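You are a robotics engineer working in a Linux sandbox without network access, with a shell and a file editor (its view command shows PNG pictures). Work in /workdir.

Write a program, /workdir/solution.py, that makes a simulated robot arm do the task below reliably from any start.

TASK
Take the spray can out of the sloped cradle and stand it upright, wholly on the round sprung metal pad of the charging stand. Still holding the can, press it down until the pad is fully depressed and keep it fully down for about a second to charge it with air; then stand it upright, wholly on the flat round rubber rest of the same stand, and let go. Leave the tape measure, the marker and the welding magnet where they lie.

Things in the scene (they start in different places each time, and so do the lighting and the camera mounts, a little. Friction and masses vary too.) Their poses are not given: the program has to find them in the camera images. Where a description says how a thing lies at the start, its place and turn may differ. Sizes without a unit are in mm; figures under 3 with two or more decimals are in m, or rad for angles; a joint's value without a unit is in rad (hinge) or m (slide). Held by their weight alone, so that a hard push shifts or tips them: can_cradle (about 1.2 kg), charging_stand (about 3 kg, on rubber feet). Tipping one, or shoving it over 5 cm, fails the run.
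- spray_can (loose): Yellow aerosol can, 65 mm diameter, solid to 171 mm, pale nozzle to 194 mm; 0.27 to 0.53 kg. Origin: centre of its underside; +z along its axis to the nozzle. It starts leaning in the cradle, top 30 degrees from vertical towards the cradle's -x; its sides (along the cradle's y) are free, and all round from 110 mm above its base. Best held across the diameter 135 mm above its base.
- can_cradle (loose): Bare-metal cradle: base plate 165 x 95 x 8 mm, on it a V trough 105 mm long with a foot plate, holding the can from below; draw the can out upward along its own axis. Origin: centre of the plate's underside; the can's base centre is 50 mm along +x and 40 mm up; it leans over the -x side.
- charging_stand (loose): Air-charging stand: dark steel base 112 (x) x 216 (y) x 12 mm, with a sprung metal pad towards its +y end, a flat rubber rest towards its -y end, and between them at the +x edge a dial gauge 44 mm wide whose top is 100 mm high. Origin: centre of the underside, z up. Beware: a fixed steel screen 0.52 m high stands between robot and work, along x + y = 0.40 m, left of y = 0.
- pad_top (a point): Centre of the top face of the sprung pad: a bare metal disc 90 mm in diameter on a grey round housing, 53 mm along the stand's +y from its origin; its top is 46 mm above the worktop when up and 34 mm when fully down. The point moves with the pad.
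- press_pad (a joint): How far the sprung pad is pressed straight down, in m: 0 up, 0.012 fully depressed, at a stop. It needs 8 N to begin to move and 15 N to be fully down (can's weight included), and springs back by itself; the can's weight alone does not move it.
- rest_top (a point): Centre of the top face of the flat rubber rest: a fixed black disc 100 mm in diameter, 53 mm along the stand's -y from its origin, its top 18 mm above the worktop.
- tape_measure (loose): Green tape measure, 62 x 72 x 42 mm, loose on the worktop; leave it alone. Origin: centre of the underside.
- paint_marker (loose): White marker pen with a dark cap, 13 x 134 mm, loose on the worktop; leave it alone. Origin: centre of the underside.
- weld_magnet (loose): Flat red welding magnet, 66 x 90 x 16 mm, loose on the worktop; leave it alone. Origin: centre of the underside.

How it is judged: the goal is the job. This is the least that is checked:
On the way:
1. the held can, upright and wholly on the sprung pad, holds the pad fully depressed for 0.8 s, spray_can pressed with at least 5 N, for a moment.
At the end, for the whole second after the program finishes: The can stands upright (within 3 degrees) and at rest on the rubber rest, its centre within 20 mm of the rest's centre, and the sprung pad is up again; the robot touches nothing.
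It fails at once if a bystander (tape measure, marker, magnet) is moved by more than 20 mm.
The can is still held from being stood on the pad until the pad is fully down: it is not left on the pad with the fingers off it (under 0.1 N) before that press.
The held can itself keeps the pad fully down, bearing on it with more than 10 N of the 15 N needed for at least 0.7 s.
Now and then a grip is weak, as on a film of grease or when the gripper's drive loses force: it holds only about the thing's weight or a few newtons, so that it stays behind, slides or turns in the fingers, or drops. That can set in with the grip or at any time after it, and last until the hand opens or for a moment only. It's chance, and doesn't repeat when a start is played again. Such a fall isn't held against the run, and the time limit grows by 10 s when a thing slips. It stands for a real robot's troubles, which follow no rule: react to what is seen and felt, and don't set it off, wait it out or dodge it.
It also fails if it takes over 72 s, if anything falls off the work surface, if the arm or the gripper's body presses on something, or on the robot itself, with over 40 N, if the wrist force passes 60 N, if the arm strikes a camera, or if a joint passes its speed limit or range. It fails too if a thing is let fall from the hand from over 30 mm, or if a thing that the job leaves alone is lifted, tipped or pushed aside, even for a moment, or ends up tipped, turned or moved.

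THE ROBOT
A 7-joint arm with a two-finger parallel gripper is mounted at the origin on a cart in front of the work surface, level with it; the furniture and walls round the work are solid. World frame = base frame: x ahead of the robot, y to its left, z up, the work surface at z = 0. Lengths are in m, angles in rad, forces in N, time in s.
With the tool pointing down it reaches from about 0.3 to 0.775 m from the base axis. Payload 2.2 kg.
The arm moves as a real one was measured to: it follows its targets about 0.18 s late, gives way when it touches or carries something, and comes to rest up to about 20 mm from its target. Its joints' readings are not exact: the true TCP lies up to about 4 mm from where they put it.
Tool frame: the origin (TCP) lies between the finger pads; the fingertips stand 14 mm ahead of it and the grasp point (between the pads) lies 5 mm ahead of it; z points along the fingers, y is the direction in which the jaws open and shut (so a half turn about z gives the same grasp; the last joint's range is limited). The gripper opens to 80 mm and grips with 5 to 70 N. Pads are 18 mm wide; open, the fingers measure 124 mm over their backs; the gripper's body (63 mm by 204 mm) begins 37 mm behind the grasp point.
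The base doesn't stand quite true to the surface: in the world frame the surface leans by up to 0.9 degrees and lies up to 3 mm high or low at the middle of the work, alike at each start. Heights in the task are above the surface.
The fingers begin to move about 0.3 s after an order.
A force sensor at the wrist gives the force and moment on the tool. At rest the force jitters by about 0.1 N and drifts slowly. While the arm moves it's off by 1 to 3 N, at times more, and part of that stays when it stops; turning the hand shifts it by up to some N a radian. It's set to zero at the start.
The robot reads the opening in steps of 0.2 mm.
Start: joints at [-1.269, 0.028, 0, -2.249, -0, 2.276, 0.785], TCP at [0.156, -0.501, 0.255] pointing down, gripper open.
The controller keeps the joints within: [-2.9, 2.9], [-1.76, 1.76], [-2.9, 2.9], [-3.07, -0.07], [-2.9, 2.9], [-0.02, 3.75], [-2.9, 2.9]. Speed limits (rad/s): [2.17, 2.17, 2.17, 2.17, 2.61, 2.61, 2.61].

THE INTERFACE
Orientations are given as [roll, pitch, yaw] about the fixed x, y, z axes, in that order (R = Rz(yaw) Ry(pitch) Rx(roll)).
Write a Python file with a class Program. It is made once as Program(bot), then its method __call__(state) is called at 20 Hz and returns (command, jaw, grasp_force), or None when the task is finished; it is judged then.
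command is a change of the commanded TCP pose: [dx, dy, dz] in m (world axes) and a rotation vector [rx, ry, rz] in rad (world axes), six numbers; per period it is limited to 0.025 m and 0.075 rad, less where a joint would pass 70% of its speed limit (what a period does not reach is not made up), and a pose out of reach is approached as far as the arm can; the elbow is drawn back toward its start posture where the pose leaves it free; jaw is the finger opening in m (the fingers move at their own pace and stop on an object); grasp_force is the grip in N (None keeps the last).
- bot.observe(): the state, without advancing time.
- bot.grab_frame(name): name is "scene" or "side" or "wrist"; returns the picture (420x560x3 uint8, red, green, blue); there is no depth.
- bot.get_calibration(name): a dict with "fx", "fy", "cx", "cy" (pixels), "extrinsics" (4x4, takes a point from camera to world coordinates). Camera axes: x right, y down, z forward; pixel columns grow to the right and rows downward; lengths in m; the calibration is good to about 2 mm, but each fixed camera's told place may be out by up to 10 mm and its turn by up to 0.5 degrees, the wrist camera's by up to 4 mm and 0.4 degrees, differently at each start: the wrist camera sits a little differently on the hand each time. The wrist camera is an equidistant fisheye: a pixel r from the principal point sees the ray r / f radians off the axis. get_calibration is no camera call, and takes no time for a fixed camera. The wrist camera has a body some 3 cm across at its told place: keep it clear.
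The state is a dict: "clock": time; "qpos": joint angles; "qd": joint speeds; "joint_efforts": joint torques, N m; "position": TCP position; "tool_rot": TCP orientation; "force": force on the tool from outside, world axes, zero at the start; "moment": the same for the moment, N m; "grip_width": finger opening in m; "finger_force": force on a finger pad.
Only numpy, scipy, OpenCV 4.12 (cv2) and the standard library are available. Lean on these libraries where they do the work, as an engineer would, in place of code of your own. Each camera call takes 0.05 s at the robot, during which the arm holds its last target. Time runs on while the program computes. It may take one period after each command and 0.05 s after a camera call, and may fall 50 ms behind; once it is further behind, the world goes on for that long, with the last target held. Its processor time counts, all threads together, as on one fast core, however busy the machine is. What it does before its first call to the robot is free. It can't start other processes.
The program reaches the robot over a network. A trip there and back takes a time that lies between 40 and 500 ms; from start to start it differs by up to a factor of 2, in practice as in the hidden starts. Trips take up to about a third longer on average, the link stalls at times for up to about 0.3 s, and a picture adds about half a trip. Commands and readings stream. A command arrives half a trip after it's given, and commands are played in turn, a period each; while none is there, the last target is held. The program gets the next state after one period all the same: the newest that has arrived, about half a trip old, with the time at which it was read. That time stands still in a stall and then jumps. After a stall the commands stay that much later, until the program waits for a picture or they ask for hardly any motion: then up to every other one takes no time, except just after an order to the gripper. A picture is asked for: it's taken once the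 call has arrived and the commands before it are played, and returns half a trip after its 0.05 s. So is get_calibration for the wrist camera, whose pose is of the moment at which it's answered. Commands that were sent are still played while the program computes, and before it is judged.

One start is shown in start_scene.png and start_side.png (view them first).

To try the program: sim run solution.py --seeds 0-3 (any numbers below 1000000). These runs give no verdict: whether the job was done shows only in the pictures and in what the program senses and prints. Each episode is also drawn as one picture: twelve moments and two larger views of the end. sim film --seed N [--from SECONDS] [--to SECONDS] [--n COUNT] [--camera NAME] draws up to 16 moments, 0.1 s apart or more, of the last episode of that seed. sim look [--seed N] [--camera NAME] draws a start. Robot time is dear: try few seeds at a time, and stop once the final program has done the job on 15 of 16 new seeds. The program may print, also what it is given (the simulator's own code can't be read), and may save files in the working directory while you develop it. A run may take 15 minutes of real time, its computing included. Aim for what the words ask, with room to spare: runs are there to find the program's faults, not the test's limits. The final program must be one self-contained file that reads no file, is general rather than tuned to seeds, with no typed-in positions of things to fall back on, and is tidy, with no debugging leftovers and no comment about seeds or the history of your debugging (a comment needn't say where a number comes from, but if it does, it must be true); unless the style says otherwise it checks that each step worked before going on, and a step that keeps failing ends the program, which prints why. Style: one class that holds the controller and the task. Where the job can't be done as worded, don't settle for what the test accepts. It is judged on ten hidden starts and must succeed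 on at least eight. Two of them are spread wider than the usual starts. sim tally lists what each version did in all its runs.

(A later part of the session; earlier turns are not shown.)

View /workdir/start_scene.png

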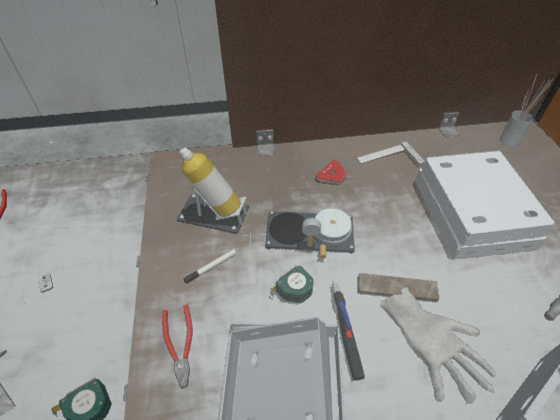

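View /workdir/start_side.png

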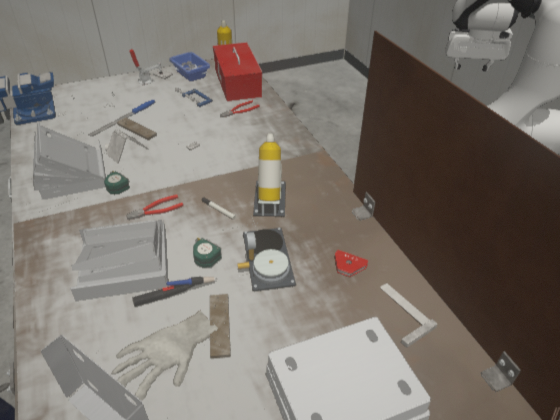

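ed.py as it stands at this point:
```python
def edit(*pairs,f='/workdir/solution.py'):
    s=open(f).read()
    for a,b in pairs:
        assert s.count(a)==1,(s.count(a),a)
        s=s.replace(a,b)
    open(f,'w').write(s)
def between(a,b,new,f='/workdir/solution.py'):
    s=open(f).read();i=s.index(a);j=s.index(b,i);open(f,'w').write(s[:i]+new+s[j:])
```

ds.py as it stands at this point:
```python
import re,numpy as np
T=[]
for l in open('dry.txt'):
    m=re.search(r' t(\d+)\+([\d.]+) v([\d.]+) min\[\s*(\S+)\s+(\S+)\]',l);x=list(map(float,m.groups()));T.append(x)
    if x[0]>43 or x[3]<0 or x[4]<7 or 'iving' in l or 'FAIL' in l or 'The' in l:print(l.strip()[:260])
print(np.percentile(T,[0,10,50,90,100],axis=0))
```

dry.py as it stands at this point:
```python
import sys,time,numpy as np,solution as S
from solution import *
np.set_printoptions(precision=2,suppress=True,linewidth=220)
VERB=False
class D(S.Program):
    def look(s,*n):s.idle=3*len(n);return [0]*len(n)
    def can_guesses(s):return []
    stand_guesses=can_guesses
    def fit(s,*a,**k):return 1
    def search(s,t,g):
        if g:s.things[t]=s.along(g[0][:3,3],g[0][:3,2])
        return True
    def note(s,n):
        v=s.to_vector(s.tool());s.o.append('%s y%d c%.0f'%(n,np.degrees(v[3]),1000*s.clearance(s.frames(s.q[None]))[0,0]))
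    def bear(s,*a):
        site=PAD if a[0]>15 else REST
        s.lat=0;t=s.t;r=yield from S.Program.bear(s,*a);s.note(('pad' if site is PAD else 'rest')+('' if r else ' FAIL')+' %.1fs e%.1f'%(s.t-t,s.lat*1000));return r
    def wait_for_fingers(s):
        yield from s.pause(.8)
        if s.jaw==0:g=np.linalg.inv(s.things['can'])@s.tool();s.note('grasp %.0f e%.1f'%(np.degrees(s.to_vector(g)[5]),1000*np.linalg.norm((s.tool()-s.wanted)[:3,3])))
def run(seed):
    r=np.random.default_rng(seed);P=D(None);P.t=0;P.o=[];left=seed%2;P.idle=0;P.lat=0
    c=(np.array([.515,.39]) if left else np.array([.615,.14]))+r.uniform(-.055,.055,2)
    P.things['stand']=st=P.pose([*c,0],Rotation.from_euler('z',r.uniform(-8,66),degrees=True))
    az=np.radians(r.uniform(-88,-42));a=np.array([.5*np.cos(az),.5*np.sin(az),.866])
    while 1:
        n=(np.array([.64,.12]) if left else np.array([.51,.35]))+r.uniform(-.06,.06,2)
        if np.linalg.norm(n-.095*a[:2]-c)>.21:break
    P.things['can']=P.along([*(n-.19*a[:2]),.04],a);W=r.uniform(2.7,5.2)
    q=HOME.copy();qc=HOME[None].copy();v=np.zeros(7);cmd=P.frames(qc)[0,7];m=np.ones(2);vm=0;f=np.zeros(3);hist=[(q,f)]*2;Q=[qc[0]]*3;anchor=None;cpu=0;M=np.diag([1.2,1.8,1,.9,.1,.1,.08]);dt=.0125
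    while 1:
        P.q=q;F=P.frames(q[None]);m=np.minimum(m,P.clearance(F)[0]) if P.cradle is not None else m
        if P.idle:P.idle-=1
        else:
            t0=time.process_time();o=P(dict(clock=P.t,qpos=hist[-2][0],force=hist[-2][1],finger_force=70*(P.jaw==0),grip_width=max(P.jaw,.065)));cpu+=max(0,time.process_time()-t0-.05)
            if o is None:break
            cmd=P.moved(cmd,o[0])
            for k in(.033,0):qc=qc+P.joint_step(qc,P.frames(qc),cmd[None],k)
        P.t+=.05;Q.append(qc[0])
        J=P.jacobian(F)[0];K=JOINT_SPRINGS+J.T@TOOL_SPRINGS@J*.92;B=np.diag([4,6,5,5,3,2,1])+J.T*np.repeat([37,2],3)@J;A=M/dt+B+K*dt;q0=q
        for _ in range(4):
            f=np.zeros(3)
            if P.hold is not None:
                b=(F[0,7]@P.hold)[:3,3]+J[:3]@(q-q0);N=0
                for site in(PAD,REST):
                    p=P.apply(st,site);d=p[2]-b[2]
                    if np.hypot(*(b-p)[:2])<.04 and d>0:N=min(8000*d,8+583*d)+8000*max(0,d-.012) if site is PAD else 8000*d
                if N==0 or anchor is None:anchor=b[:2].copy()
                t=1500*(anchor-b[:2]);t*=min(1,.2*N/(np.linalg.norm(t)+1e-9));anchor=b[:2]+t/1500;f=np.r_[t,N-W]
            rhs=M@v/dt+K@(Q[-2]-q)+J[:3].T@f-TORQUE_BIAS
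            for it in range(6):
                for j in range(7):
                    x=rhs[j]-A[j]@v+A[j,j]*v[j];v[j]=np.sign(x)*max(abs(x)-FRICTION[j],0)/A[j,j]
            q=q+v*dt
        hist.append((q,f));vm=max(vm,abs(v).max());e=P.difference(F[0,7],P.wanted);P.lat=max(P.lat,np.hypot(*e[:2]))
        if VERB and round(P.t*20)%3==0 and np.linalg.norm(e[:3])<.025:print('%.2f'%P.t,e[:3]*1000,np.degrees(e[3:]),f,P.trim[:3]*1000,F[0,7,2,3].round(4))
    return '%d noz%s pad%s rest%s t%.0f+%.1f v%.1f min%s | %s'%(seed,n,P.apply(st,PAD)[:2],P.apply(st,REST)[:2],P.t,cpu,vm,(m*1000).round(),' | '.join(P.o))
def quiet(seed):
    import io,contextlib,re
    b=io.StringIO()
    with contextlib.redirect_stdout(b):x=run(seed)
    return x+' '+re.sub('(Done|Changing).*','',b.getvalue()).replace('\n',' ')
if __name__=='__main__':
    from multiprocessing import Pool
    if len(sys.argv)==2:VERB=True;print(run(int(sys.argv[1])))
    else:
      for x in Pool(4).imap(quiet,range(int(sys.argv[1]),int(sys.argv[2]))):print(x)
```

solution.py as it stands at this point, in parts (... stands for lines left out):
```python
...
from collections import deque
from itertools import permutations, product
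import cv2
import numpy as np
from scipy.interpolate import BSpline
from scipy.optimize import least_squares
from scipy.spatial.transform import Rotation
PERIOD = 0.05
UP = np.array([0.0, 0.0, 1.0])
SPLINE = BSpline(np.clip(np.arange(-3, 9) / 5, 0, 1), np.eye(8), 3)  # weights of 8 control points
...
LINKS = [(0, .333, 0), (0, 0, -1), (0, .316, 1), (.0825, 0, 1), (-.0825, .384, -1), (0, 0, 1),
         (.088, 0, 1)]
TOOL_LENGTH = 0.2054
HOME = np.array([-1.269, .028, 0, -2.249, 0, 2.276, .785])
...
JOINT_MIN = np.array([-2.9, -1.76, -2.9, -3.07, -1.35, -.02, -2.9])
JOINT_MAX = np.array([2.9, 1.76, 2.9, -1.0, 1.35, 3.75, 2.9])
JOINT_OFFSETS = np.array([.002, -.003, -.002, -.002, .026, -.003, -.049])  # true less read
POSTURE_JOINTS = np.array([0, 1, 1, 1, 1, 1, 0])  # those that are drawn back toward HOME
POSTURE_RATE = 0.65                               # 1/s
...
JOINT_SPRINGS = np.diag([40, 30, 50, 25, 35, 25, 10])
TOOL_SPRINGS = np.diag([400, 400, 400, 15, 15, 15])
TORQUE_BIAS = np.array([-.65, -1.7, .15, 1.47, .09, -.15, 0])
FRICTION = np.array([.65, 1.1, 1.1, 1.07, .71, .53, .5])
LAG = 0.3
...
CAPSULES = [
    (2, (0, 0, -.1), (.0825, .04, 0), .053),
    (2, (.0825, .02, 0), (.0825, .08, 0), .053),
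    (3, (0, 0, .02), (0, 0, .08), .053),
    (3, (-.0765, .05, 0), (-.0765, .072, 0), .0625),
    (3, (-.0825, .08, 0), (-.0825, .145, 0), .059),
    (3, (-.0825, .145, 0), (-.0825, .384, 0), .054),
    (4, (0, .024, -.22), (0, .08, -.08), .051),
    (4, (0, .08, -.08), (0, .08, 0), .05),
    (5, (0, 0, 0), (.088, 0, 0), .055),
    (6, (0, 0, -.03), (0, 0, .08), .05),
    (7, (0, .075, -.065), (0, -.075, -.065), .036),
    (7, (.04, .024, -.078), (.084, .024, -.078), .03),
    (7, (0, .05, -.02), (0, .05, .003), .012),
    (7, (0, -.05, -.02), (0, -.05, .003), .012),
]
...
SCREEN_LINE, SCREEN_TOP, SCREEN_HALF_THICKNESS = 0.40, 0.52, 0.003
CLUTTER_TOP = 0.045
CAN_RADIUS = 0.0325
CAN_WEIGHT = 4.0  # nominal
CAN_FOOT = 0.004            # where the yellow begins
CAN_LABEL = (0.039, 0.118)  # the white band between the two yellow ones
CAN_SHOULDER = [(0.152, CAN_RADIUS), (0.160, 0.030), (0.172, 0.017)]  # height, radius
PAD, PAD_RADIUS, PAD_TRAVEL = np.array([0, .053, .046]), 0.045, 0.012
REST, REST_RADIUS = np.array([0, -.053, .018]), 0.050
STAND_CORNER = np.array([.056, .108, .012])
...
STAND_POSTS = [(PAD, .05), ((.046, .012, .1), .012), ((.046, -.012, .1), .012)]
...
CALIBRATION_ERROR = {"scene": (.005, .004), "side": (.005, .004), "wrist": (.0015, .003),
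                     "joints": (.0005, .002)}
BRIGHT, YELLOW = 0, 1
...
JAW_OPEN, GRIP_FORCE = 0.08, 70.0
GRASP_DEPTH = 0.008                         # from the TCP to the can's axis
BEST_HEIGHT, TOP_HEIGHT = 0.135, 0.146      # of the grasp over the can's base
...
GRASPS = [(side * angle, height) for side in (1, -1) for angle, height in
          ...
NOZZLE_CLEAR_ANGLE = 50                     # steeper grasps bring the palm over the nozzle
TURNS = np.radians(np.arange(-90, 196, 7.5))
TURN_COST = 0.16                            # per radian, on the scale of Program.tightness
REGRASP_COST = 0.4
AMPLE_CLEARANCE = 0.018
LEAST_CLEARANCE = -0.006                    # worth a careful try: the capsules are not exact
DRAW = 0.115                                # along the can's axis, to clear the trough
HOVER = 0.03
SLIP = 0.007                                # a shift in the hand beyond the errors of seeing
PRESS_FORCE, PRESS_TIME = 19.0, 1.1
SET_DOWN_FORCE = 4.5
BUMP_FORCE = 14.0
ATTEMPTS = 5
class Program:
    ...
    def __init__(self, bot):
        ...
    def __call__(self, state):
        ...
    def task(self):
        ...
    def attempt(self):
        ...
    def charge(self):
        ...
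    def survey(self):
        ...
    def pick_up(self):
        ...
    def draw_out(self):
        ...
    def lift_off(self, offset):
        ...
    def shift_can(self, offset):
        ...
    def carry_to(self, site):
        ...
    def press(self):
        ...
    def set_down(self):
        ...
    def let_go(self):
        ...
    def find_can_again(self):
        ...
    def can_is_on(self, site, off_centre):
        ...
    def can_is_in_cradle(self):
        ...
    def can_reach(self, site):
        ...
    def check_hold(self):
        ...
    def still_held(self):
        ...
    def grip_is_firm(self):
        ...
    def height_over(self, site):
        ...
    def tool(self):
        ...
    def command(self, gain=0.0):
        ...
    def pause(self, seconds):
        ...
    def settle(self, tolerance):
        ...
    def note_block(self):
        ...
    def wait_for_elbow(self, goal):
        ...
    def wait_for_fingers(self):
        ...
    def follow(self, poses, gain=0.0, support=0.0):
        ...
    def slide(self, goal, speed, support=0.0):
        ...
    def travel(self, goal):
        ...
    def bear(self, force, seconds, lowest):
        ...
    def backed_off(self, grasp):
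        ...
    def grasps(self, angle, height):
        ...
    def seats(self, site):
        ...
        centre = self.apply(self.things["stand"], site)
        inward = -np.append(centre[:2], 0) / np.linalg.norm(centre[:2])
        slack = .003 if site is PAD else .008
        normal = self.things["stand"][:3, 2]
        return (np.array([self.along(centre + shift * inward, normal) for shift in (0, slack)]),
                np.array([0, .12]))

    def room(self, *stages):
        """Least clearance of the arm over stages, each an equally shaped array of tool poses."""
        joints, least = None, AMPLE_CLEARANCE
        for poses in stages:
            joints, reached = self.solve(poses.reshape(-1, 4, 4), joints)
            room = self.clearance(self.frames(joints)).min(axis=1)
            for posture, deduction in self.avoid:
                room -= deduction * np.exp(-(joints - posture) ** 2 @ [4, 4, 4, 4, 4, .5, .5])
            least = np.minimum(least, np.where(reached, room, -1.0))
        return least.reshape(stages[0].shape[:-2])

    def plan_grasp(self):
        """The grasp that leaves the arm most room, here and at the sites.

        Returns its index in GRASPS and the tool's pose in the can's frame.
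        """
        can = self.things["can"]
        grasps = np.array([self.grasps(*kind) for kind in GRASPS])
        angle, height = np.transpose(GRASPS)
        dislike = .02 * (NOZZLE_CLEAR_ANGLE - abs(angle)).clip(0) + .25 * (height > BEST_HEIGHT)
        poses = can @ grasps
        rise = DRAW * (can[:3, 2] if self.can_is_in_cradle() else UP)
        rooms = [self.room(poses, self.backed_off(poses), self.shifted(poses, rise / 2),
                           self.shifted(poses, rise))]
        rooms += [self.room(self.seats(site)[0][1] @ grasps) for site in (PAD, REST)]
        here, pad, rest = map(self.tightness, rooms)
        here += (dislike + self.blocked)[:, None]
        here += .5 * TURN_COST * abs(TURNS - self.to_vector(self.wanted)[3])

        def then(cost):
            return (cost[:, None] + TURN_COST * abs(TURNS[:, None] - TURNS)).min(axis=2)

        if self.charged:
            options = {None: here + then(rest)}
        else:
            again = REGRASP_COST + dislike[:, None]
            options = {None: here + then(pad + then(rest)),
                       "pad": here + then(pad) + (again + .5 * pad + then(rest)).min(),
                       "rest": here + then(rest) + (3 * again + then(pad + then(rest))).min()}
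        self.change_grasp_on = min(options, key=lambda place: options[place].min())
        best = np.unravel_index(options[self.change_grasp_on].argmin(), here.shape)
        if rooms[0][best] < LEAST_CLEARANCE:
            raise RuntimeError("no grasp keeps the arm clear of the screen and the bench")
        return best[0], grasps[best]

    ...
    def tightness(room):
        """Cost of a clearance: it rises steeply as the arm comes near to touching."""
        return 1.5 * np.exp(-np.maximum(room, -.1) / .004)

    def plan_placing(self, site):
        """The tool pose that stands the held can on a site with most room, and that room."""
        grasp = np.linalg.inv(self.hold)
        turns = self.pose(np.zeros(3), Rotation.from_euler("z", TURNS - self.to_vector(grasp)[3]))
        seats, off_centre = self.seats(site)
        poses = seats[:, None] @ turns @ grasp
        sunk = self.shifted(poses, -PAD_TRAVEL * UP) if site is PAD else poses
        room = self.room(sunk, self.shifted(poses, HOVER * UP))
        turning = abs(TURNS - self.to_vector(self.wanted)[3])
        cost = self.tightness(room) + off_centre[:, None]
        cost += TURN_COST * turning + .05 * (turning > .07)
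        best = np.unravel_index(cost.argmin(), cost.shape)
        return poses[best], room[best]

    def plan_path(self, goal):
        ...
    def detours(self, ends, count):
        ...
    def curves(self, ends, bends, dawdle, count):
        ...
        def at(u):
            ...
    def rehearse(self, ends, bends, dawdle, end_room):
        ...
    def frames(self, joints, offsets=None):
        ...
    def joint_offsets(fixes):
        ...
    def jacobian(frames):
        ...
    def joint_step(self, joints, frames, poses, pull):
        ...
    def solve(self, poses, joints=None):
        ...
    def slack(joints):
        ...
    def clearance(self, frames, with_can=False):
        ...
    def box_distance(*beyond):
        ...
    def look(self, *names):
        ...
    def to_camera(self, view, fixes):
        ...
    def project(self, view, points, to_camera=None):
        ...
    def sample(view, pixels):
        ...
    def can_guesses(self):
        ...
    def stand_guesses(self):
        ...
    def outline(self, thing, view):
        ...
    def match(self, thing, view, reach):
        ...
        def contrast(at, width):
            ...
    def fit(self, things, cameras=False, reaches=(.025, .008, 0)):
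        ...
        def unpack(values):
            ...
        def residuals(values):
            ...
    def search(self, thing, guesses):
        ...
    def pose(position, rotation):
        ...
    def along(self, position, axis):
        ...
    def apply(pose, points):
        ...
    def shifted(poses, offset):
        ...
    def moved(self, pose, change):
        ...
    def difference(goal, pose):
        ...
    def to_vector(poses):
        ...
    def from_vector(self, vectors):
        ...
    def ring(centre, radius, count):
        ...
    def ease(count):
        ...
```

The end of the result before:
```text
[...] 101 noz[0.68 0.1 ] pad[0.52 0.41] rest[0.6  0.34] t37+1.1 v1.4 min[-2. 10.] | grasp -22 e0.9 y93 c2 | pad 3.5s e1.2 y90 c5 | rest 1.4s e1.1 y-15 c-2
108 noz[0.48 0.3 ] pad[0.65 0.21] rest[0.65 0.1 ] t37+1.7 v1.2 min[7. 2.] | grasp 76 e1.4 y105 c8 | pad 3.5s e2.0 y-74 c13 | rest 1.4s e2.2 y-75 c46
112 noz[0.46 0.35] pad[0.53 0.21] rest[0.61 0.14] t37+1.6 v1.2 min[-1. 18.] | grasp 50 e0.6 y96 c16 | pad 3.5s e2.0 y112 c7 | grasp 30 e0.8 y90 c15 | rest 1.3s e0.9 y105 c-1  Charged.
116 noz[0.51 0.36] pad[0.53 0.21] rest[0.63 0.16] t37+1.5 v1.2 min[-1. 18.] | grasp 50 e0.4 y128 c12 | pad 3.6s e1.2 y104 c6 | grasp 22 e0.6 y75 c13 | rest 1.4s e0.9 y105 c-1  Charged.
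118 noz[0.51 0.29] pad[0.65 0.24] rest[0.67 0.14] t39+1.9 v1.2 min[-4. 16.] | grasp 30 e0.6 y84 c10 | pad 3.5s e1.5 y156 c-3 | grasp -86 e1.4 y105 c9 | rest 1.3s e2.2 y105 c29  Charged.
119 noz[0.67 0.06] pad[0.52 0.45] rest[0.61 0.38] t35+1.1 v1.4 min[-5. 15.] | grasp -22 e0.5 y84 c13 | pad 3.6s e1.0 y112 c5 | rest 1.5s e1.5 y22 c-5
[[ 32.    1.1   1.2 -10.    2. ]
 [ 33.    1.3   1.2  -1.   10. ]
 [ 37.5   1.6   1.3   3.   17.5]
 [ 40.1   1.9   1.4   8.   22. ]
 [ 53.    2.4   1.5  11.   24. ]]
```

```bash
cd /workdir; export OMP_NUM_THREADS=1 OPENBLAS_NUM_THREADS=1; cat > pl.py <<'E'
import dry,sys
from dry import *
def pp(s,site):
    g,r=S.Program.plan_placing(s,site);q=s.solve(g[None])[0];q2=q
    for _ in range(30):q2=s.solve(g[None],q2)[0]
    print('%.1f'%s.t,'PAD' if site is PAD else 'REST','yaw %.0f room %.1f'%(np.degrees(s.to_vector(g)[3]),r*1000),'solve',q[0],'%.1f'%(s.clearance(s.frames(q))[0,0]*1000),'conv q3 %.2f %.1f'%(q2[0,2],s.clearance(s.frames(q2))[0,0]*1000),'now q3 %.2f'%s.q[2]);return g,r
D.plan_placing=pp
for k in sys.argv[1:]:print(run(int(k)))
E
python3 pl.py 7 19 55 61 118 99; cat > mp.py <<'E'
from solution import *
np.set_printoptions(linewidth=250)
P=Program(None);P.cradle=np.array([.6,-.3,.13])
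for pad in ((.49,.487),(.54,.48),(.47,.42)):
  P.things['stand']=P.pose([pad[0],pad[1]-.053,.002],Rotation.identity());print(pad,np.degrees(TURNS[::2]).round().astype(int))
  for a in (22,30,40,50,-22,-30,-40,-50):
    T=P.shifted(P.seats(PAD)[0][1]@P.grasps(a,.146),-.012*UP);print(a,(P.room(T)*1000).clip(-99).round().astype(int)[::2])
E
python3 mp.py
```

```text
16.9 PAD yaw 90 room -0.5 solve [ 0.36  0.44  0.39 -1.98  0.92  2.69 -0.87] 4.5 conv q3 0.39 4.5 now q3 0.51
16.9 PAD yaw 90 room -0.5 solve [ 0.36  0.44  0.39 -1.98  0.92  2.69 -0.87] 4.5 conv q3 0.39 4.5 now q3 0.51
21.6 PAD yaw 90 room -0.5 solve [ 0.36  0.44  0.39 -1.98  0.92  2.69 -0.87] 4.5 conv q3 0.39 4.5 now q3 0.44
The hand pressed 13 mm down on the pad.
Charged. Changing the grasp on the pad before going on to the rest.
36.0 REST yaw 172 room 3.2 solve [ 0.86  0.52 -0.24 -1.88 -0.35  2.64 -1.24] 3.2 conv q3 -0.24 3.2 now q3 -0.12
38.0 REST yaw 172 room 3.2 solve [ 0.86  0.52 -0.24 -1.88 -0.35  2.64 -1.24] 3.2 conv q3 -0.24 3.2 now q3 -0.21
Done: the can is charged and stands on the rest.
7 noz[0.62 0.16] pad[0.49 0.47] rest[0.57 0.4 ] t43+2.0 v1.3 min[-2. 19.] | grasp -40 e0.9 y111 c7 | pad 3.5s e1.7 y90 c-2 | grasp 22 e1.4 y172 c12 | rest 1.5s e1.1 y172 c3
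14.8 PAD yaw 112 room -1.6 solve [ 0.33  0.58  0.37 -1.75  0.67  2.35 -0.98] 0.9 conv q3 0.37 0.9 now q3 0.50
14.8 PAD yaw 112 room -1.6 solve [ 0.33  0.58  0.37 -1.75  0.67  2.35 -0.98] 0.9 conv q3 0.37 0.9 now q3 0.50
19.8 PAD yaw 112 room -1.6 solve [ 0.33  0.58  0.37 -1.75  0.67  2.35 -0.98] 0.9 conv q3 0.37 0.9 now q3 0.44
The hand pressed 13 mm down on the pad.
Charged. Changing the grasp on the pad before going on to the rest.
33.1 REST yaw 128 room 9.5 solve [ 0.92  0.51 -0.21 -1.81 -0.39  2.25 -0.43] 9.5 conv q3 -0.21 9.5 now q3 -0.15
35.6 REST yaw 128 room 9.5 solve [ 0.92  0.51 -0.21 -1.81 -0.39  2.25 -0.43] 9.5 conv q3 -0.21 9.5 now q3 -0.25
Done: the can is charged and stands on the rest.
19 noz[0.62 0.15] pad[0.49 0.49] rest[0.52 0.39] t40+1.7 v1.3 min[-3. 17.] | grasp -40 e0.3 y103 c9 | pad 3.5s e1.3 y112 c-3 | grasp 22 e1.2 y157 c12 | rest 1.3s e1.4 y127 c9
14.0 PAD yaw 38 room -4.6 solve [ 0.86  0.54 -0.14 -1.98 -0.01  3.22  0.94] -4.5 conv q3 -0.14 -4.5 now q3 0.51
14.0 PAD yaw 38 room -4.6 solve [ 0.86  0.54 -0.14 -1.98 -0.01  3.22  0.94] -4.5 conv q3 -0.14 -4.5 now q3 0.51
18.3 PAD yaw 38 room -4.6 solve [ 0.86  0.54 -0.14 -1.98 -0.01  3.22  0.94] -4.5 conv q3 -0.14 -4.5 now q3 -0.09
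The hand pressed 13 mm down on the pad.
24.1 REST yaw -30 room 1.2 solve [ 1.08  0.54 -0.42 -1.9  -0.8   2.48  2.71] 1.2 conv q3 -0.42 1.2 now q3 -0.13
25.0 REST yaw -30 room 1.2 solve [ 1.08  0.54 -0.42 -1.9  -0.8   2.48  2.71] 1.2 conv q3 -0.42 1.2 now q3 -0.14
28.0 REST yaw -30 room 1.2 solve [ 1.08  0.54 -0.42 -1.9  -0.8   2.48  2.71] 1.2 conv q3 -0.42 1.2 now q3 -0.49
Done: the can is charged and stands on the rest.
55 noz[0.64 0.15] pad[0.54 0.48] rest[0.56 0.38] t33+1.4 v1.4 min[-7. 18.] | grasp -40 e0.4 y98 c9 | pad 3.5s e0.8 y37 c-7 | rest 1.4s e1.7 y-30 c0
14.2 PAD yaw 105 room -2.4 solve [ 0.29  0.44  0.37 -1.98  1.08  2.4  -1.25] 0.5 conv q3 0.37 0.5 now q3 0.56
14.2 PAD yaw 105 room -2.4 solve [ 0.29  0.44  0.37 -1.98  1.08  2.4  -1.25] 0.5 conv q3 0.37 0.5 now q3 0.56
19.3 PAD yaw 105 room -2.4 solve [ 0.29  0.44  0.37 -1.98  1.08  2.4  -1.25] 0.5 conv q3 0.37 0.5 now q3 0.44
The hand pressed 13 mm down on the pad.
Charged. Changing the grasp on the pad before going on to the rest.
33.9 REST yaw 135 room 6.7 solve [ 0.9   0.52 -0.23 -1.81 -0.4   2.32 -0.57] 6.7 conv q3 -0.23 6.7 now q3 -0.14
36.0 REST yaw 135 room 6.7 solve [ 0.9   0.52 -0.23 -1.81 -0.4   2.32 -0.57] 6.7 conv q3 -0.23 6.7 now q3 -0.24
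Done: the can is charged and stands on the rest.
61 noz[0.63 0.18] pad[0.47 0.46] rest[0.54 0.38] t41+1.9 v1.3 min[-4. 11.] | grasp -50 e1.3 y107 c18 | pad 3.5s e1.8 y105 c-4 | grasp 22 e1.6 y134 c16 | rest 1.4s e1.3 y134 c6
13.1 PAD yaw 157 room -2.9 solve [ 0.7   0.48 -0.34 -1.92 -0.54  2.69 -1.06] 1.4 conv q3 -0.34 1.4 now q3 0.03
13.1 PAD yaw 157 room -2.9 solve [ 0.7   0.48 -0.34 -1.92 -0.54  2.69 -1.06] 1.4 conv q3 -0.34 1.4 now q3 0.03
16.4 PAD yaw 158 room -2.9 solve [ 0.7   0.48 -0.34 -1.92 -0.54  2.69 -1.06] 1.4 conv q3 -0.34 1.4 now q3 -0.13
The hand pressed 13 mm down on the pad.
Charged. Changing the grasp on the pad before going on to the rest.
32.0 REST yaw 105 room 18.0 solve [-0.5   1.18  0.62 -1.2   0.76  1.58 -1.34] 32.6 conv q3 0.62 32.6 now q3 0.64
34.2 REST yaw 105 room 18.0 solve [-0.5   1.18  0.62 -1.2   0.76  1.58 -1.34] 32.6 conv q3 0.62 32.6 now q3 0.59
Done: the can is charged and stands on the rest.
118 noz[0.51 0.29] pad[0.65 0.24] rest[0.67 0.14] t39+2.1 v1.2 min[-4. 16.] | grasp 30 e0.6 y84 c10 | pad 3.5s e1.5 y156 c-3 | grasp -86 e1.4 y105 c9 | rest 1.3s e2.2 y105 c29
15.1 PAD yaw -8 room 3.2 solve [ 1.16  0.42 -0.39 -2.01 -0.98  2.64  2.6 ] 4.8 conv q3 -0.39 4.8 now q3 0.45
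15.1 PAD yaw -8 room 3.2 solve [ 1.16  0.42 -0.39 -2.01 -0.98  2.64  2.6 ] 4.8 conv q3 -0.39 4.8 now q3 0.45
21.1 PAD yaw -8 room 3.2 solve [ 1.16  0.42 -0.39 -2.01 -0.98  2.64  2.6 ] 4.8 conv q3 -0.39 4.8 now q3 -0.18
The hand pressed 13 mm down on the pad.
26.7 REST yaw -23 room 1.9 solve [ 1.02  0.43 -0.39 -2.05 -1.    2.6   2.74] 1.9 conv q3 -0.39 1.9 now q3 -0.36
27.6 REST yaw -22 room 1.9 solve [ 1.02  0.43 -0.39 -2.05 -1.    2.6   2.74] 1.9 conv q3 -0.39 1.9 now q3 -0.36
29.7 REST yaw -22 room 1.9 solve [ 1.02  0.43 -0.39 -2.05 -1.    2.6   2.74] 1.9 conv q3 -0.39 1.9 now q3 -0.43
Done: the can is charged and stands on the rest.
99 noz[0.65 0.13] pad[0.49 0.44] rest[0.54 0.35] t35+1.7 v1.2 min[-10.   9.] | grasp -40 e0.8 y86 c9 | pad 3.6s e1.9 y-7 c4 | rest 1.4s e1.6 y-22 c1
(0.49, 0.487) [-90 -75 -60 -45 -30 -15   0  15  30  45  60  75  90 105 120 135 150 165 180 195]
22 [-99 -99 -99  -8   7   8   6   5   3   3   4   5   7   8   8  -8 -27 -47 -56 -99]
30 [-99 -99 -99 -14   5   4   1  -2  -5  -5  -4  -1   2   4   6 -15 -40 -56 -99 -99]
40 [-99 -99 -99 -99  -2  -2  -4 -30 -22 -15 -22 -27  -2  -1  -1 -25 -55 -99 -99 -99]
50 [-99 -99 -99 -99 -99 -99 -99 -55 -27 -17 -29 -56 -99  -7 -10 -37 -55 -99 -99 -99]
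-22 [-99   8   8  -8 -27 -47 -56 -99 -99 -99 -99 -99 -56 -45 -26  -8   7   8   6   5]
-30 [  2   4   6 -15 -40 -56 -99 -99 -99 -99 -99 -99 -99 -56 -39 -14   5   4   1  -2]
-40 [ -2  -1  -1 -25 -55 -99 -99 -99 -99 -99 -99 -99 -99 -99 -56 -24  -2  -2  -4 -30]
-50 [-99  -7 -10 -37 -55 -99 -99 -99 -99 -99 -99 -99 -99 -99 -55 -36 -11  -8 -99 -55]
(0.54, 0.48) [-90 -75 -60 -45 -30 -15   0  15  30  45  60  75  90 105 120 135 150 165 180 195]
22 [-99 -99 -99 -36 -24 -13  -4   2   6   5   5   6   1 -10 -26 -46 -55 -99 -99 -99]
30 [-99 -99 -99 -40 -22 -10  -2   2   0  -1  -2  -1   1  -6 -26 -53 -53 -99 -99 -99]
40 [-99 -99 -99 -99 -22  -8  -5 -14  -8  -8 -18 -16  -6  -6 -29 -55 -99 -99 -99 -99]
50 [-99 -99 -99 -99 -99  -8  -6 -25 -14 -11 -32 -51 -10 -15 -35 -56 -99 -99 -99 -99]
-22 [-99 -10 -26 -46 -55 -99 -99 -99 -99 -99 -99 -99 -99 -52 -51 -36 -24 -13  -4   2]
-30 [  1  -6 -26 -53 -53 -99 -99 -99 -99 -99 -99 -99 -99 -99 -56 -40 -22 -10  -2   2]
-40 [ -6  -6 -29 -55 -99 -99 -99 -99 -99 -99 -99 -99 -99 -99 -56 -48 -22  -8  -5 -14]
-50 [-10 -15 -35 -56 -99 -99 -99 -99 -99 -99 -99 -99 -99 -99 -99 -56 -26  -8  -6 -25]
(0.47, 0.42) [-90 -75 -60 -45 -30 -15   0  15  30  45  60  75  90 105 120 135 150 165 180 195]
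22 [-99 -99 -99  16  11   4  -3  -9 -13 -15 -12  -7  -2   4  11  14  13  11  -3 -15]
30 [-99 -99 -99 -99   9   1  -7 -16 -24 -26 -23 -13  -6   1   7   9   8  -8 -30 -48]
40 [-99 -99 -99 -99 -99  -1 -99 -43 -34 -34 -46 -99  -7  -4   2  -1  -5 -36 -56 -99]
50 [-99 -99 -99 -99 -99 -99 -99 -64 -99 -99 -50 -99 -99  -8  -6 -13 -26 -56 -99 -99]
-22 [ -2   4  11  14  13  11  -3 -15 -22 -24 -20 -11   2  15  15  16  11   4  -3  -9]
-30 [ -6   1   7   9   8  -8 -30 -48 -54 -53 -47 -38 -21   0  11  12   9   1  -7 -16]
-40 [ -7  -4   2  -1  -5 -36 -56 -99 -99 -99 -99 -53 -52 -24   5   4   5  -1 -99 -43]
-50 [-99  -8  -6 -13 -26 -56 -99 -99 -99 -99 -99 -99 -99 -50 -13  -5   0 -99 -99 -64]
```

```bash
cd /workdir; export OMP_NUM_THREADS=1 OPENBLAS_NUM_THREADS=1; python3 - <<'E'
from ed import *
edit(("""        rooms += [self.room(self.seats(site)[0][1] @ grasps) for site in (PAD, REST)]
""","""        rooms += [self.room(self.lowered(self.seats(site)[0][1] @ grasps, site))
                  for site in (PAD, REST)]
"""),
("""        sunk = self.shifted(poses, -PAD_TRAVEL * UP) if site is PAD else poses
        room = self.room(sunk, self.shifted(poses, HOVER * UP))
""","""        room = self.room(self.lowered(poses, site), self.shifted(poses, HOVER * UP))
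"""),
("    def room(self",'''    def lowered(self, poses, site):
        """The lowest that the tool gets on a site, from its poses with the can standing there."""
        return self.shifted(poses, -(PAD_TRAVEL + .003) * UP) if site is PAD else poses

    def room(self'''),
("        return 1.5 * np.exp(-np.maximum(room, -.1) / .004)\n","""        room = np.maximum(room, -.03)
        return 1.5 * np.exp(-room / .004) + 1.5 * np.exp(-room / .002)
"""))
edit(("P.q=q;F=P.frames(q[None]);m=","P.q=q;F=P.frames(q[None]);m0=m[0];m="),("        if P.idle:","        if m[0]<m0:tm=P.t\n        if P.idle:"),("(m*1000).round(),' | '.join(P.o))","(m*1000).round(),' | '.join(P.o)+' tmin %.1f'%tm)"),f='dry.py')
E
python3 dry.py 0 120 | sed 's/The hand pressed .. mm down on the pad.//' > dry.txt; python3 ds.py
```

```text
7 noz[0.62 0.16] pad[0.49 0.47] rest[0.57 0.4 ] t47+2.1 v1.2 min[-1. 19.] | grasp 40 e0.9 y-68 c7 | pad 3.6s e1.1 y142 c-0 | grasp 22 e1.3 y165 c11 | rest 1.5s e1.4 y172 c3 tmin 31.2  Charged.
13 noz[0.59 0.17] pad[0.51 0.46] rest[0.6 0.4] t40+1.7 v1.3 min[-2. 18.] | grasp 40 e0.4 y92 c3 | pad 3.5s e1.2 y149 c2 | grasp -22 e0.5 y0 c8 | rest 1.4s e1.4 y22 c-2 tmin 38.2  Charged.
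19 noz[0.62 0.15] pad[0.49 0.49] rest[0.52 0.39] t49+2.2 v1.2 min[ 5. 12.] | grasp 40 e0.5 y-62 c8 | rest 1.3s e1.4 y134 c6 | grasp 22 e0.6 y127 c9 | pad 3.5s e1.2 y164 c8 | rest 1.3s e1.5 y127 c9 tmin 26.1
41 noz[0.68 0.1 ] pad[0.56 0.47] rest[0.57 0.37] t31+1.2 v1.3 min[-1.  9.] | grasp -30 e1.6 y86 c10 | pad 3.6s e1.3 y44 c-1 | rest 1.4s e1.4 y-29 c3 tmin 20.8
45 noz[0.64 0.15] pad[0.48 0.43] rest[0.56 0.36] t45+2.0 v1.2 min[ 1. 11.] | grasp 40 e1.6 y-72 c10 | pad 3.5s e1.7 y157 c7 | grasp 22 e1.0 y142 c17 | rest 1.5s e1.3 y142 c6 tmin 31.2  Charged.
55 noz[0.64 0.15] pad[0.54 0.48] rest[0.56 0.38] t46+1.9 v1.4 min[ 3. 18.] | grasp -40 e0.4 y98 c9 | rest 1.3s e1.6 y-29 c3 | grasp -22 e1.5 y-29 c6 | pad 3.5s e1.4 y59 c4 | rest 1.4s e1.1 y-29 c5 tmin 21.8
58 noz[0.51 0.4 ] pad[0.58 0.23] rest[0.6  0.13] t46+2.0 v1.2 min[-0. 23.] | grasp 30 e1.5 y104 c10 | pad 3.6s e1.7 y112 c10 | grasp 58 e2.1 y135 c3 | rest 1.4s e1.2 y-67 c2 tmin 40.3  Charged.
61 noz[0.63 0.18] pad[0.47 0.46] rest[0.54 0.38] t44+1.7 v1.3 min[ 1. 13.] | grasp -40 e1.2 y107 c1 | pad 3.6s e1.1 y105 c3 | grasp 22 e1.6 y134 c16 | rest 1.5s e1.3 y134 c8 tmin 13.7  Charged.
64 noz[0.55 0.3 ] pad[0.67 0.2 ] rest[0.66 0.09] t51+2.1 v1.2 min[ 9. 20.] | grasp 50 e0.6 y111 c10 | rest 1.4s e1.4 y-67 c12 | grasp 74 e1.0 y-82 c55 | pad 3.6s e1.5 y-82 c20 | rest 1.3s e1.5 y-82 c56 tmin 10.6
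66 noz[0.51 0.39] pad[0.66 0.21] rest[0.66 0.11] t52+2.3 v1.3 min[ 9. 22.] | grasp 58 e0.6 y126 c9 | rest 1.5s e1.4 y-67 c13 | grasp -84 e1.1 y90 c70 | pad 3.6s e1.7 y90 c23 | rest 1.4s e2.1 y90 c72 tmin 10.7
69 noz[0.64 0.16] pad[0.48 0.42] rest[0.57 0.36] t44+2.0 v1.3 min[-0. 14.] | grasp 40 e1.6 y-72 c9 | pad 3.6s e1.6 y156 c6 | grasp 22 e1.4 y150 c16 | rest 1.4s e1.1 y149 c5 tmin 31.4  Charged.
78 noz[0.49 0.36] pad[0.58 0.23] rest[0.63 0.14] t46+2.0 v1.2 min[ 1. 15.] | grasp 30 e0.3 y114 c14 | pad 3.6s e1.1 y112 c10 | grasp 58 e1.5 y127 c3 | rest 1.4s e0.9 y-67 c4 tmin 42.4  Charged.
82 noz[0.5 0.4] pad[0.66 0.23] rest[0.68 0.13] t50+2.2 v1.3 min[ 8. 24.] | grasp -58 e0.8 y-44 c8 | rest 1.4s e1.0 y97 c15 | grasp -84 e0.9 y97 c46 | pad 3.6s e1.9 y97 c20 | rest 1.4s e1.2 y97 c46 tmin 12.6
98 noz[0.46 0.33] pad[0.67 0.23] rest[0.66 0.13] t53+2.6 v1.4 min[11. 21.] | grasp 58 e0.5 y98 c14 | rest 1.4s e1.5 y-74 c16 | grasp -84 e1.4 y97 c51 | pad 3.6s e1.8 y97 c20 | rest 1.4s e1.2 y97 c55 tmin 21.6
99 noz[0.65 0.13] pad[0.49 0.44] rest[0.54 0.35] t41+1.9 v1.4 min[-11.   9.] | grasp -40 e0.8 y86 c9 | pad 3.6s e1.7 y-7 c5 | grasp -22 e1.0 y-45 c14 | rest 1.4s e0.8 y-45 c7 tmin 28.2  Charged.
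104 noz[0.5  0.38] pad[0.64 0.21] rest[0.66 0.11] t48+2.4 v1.2 min[ 3. 17.] | grasp 58 e0.5 y110 c10 | rest 1.3s e1.2 y-67 c12 | grasp 74 e1.0 y-74 c39 | pad 3.5s e1.9 y-67 c4 | rest 1.4s e2.5 y-67 c21 tmin 39.9
108 noz[0.48 0.3 ] pad[0.65 0.21] rest[0.65 0.1 ] t37+1.9 v1.2 min[7. 2.] | grasp 76 e1.4 y105 c8 | pad 3.5s e2.0 y-74 c13 | rest 1.4s e2.2 y-75 c46 tmin 10.6
112 noz[0.46 0.35] pad[0.53 0.21] rest[0.61 0.14] t37+1.6 v1.2 min[-1. 19.] | grasp 40 e0.3 y83 c17 | pad 3.5s e0.7 y97 c12 | grasp 30 e0.9 y90 c15 | rest 1.3s e0.9 y105 c-1 tmin 34.8  Charged.
116 noz[0.51 0.36] pad[0.53 0.21] rest[0.63 0.16] t37+1.6 v1.2 min[-1. 18.] | grasp 40 e0.2 y121 c13 | pad 3.6s e1.4 y97 c12 | grasp 22 e0.9 y75 c13 | rest 1.4s e0.9 y105 c-1 tmin 35.0  Charged.
118 noz[0.51 0.29] pad[0.65 0.24] rest[0.67 0.14] t52+2.7 v1.3 min[ 4. 22.] | grasp 58 e0.5 y104 c12 | rest 1.4s e1.3 y-74 c10 | grasp -84 e0.8 y97 c56 | pad 3.5s e3.0 y105 c13 | rest 1.4s e1.7 y105 c27 tmin 37.2
119 noz[0.67 0.06] pad[0.52 0.45] rest[0.61 0.38] t33+1.4 v1.3 min[-4. 13.] | grasp -22 e0.5 y77 c10 | pad 3.6s e1.1 y-15 c9 | rest 1.4s e1.2 y22 c-3 tmin 31.0
[[ 31.    1.1   1.2 -11.    2. ]
 [ 33.    1.3   1.2   1.   11. ]
 [ 38.    1.6   1.2   5.   18. ]
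 [ 44.1   2.    1.4   9.   22. ]
 [ 53.    2.7   1.5  11.   24. ]]
```

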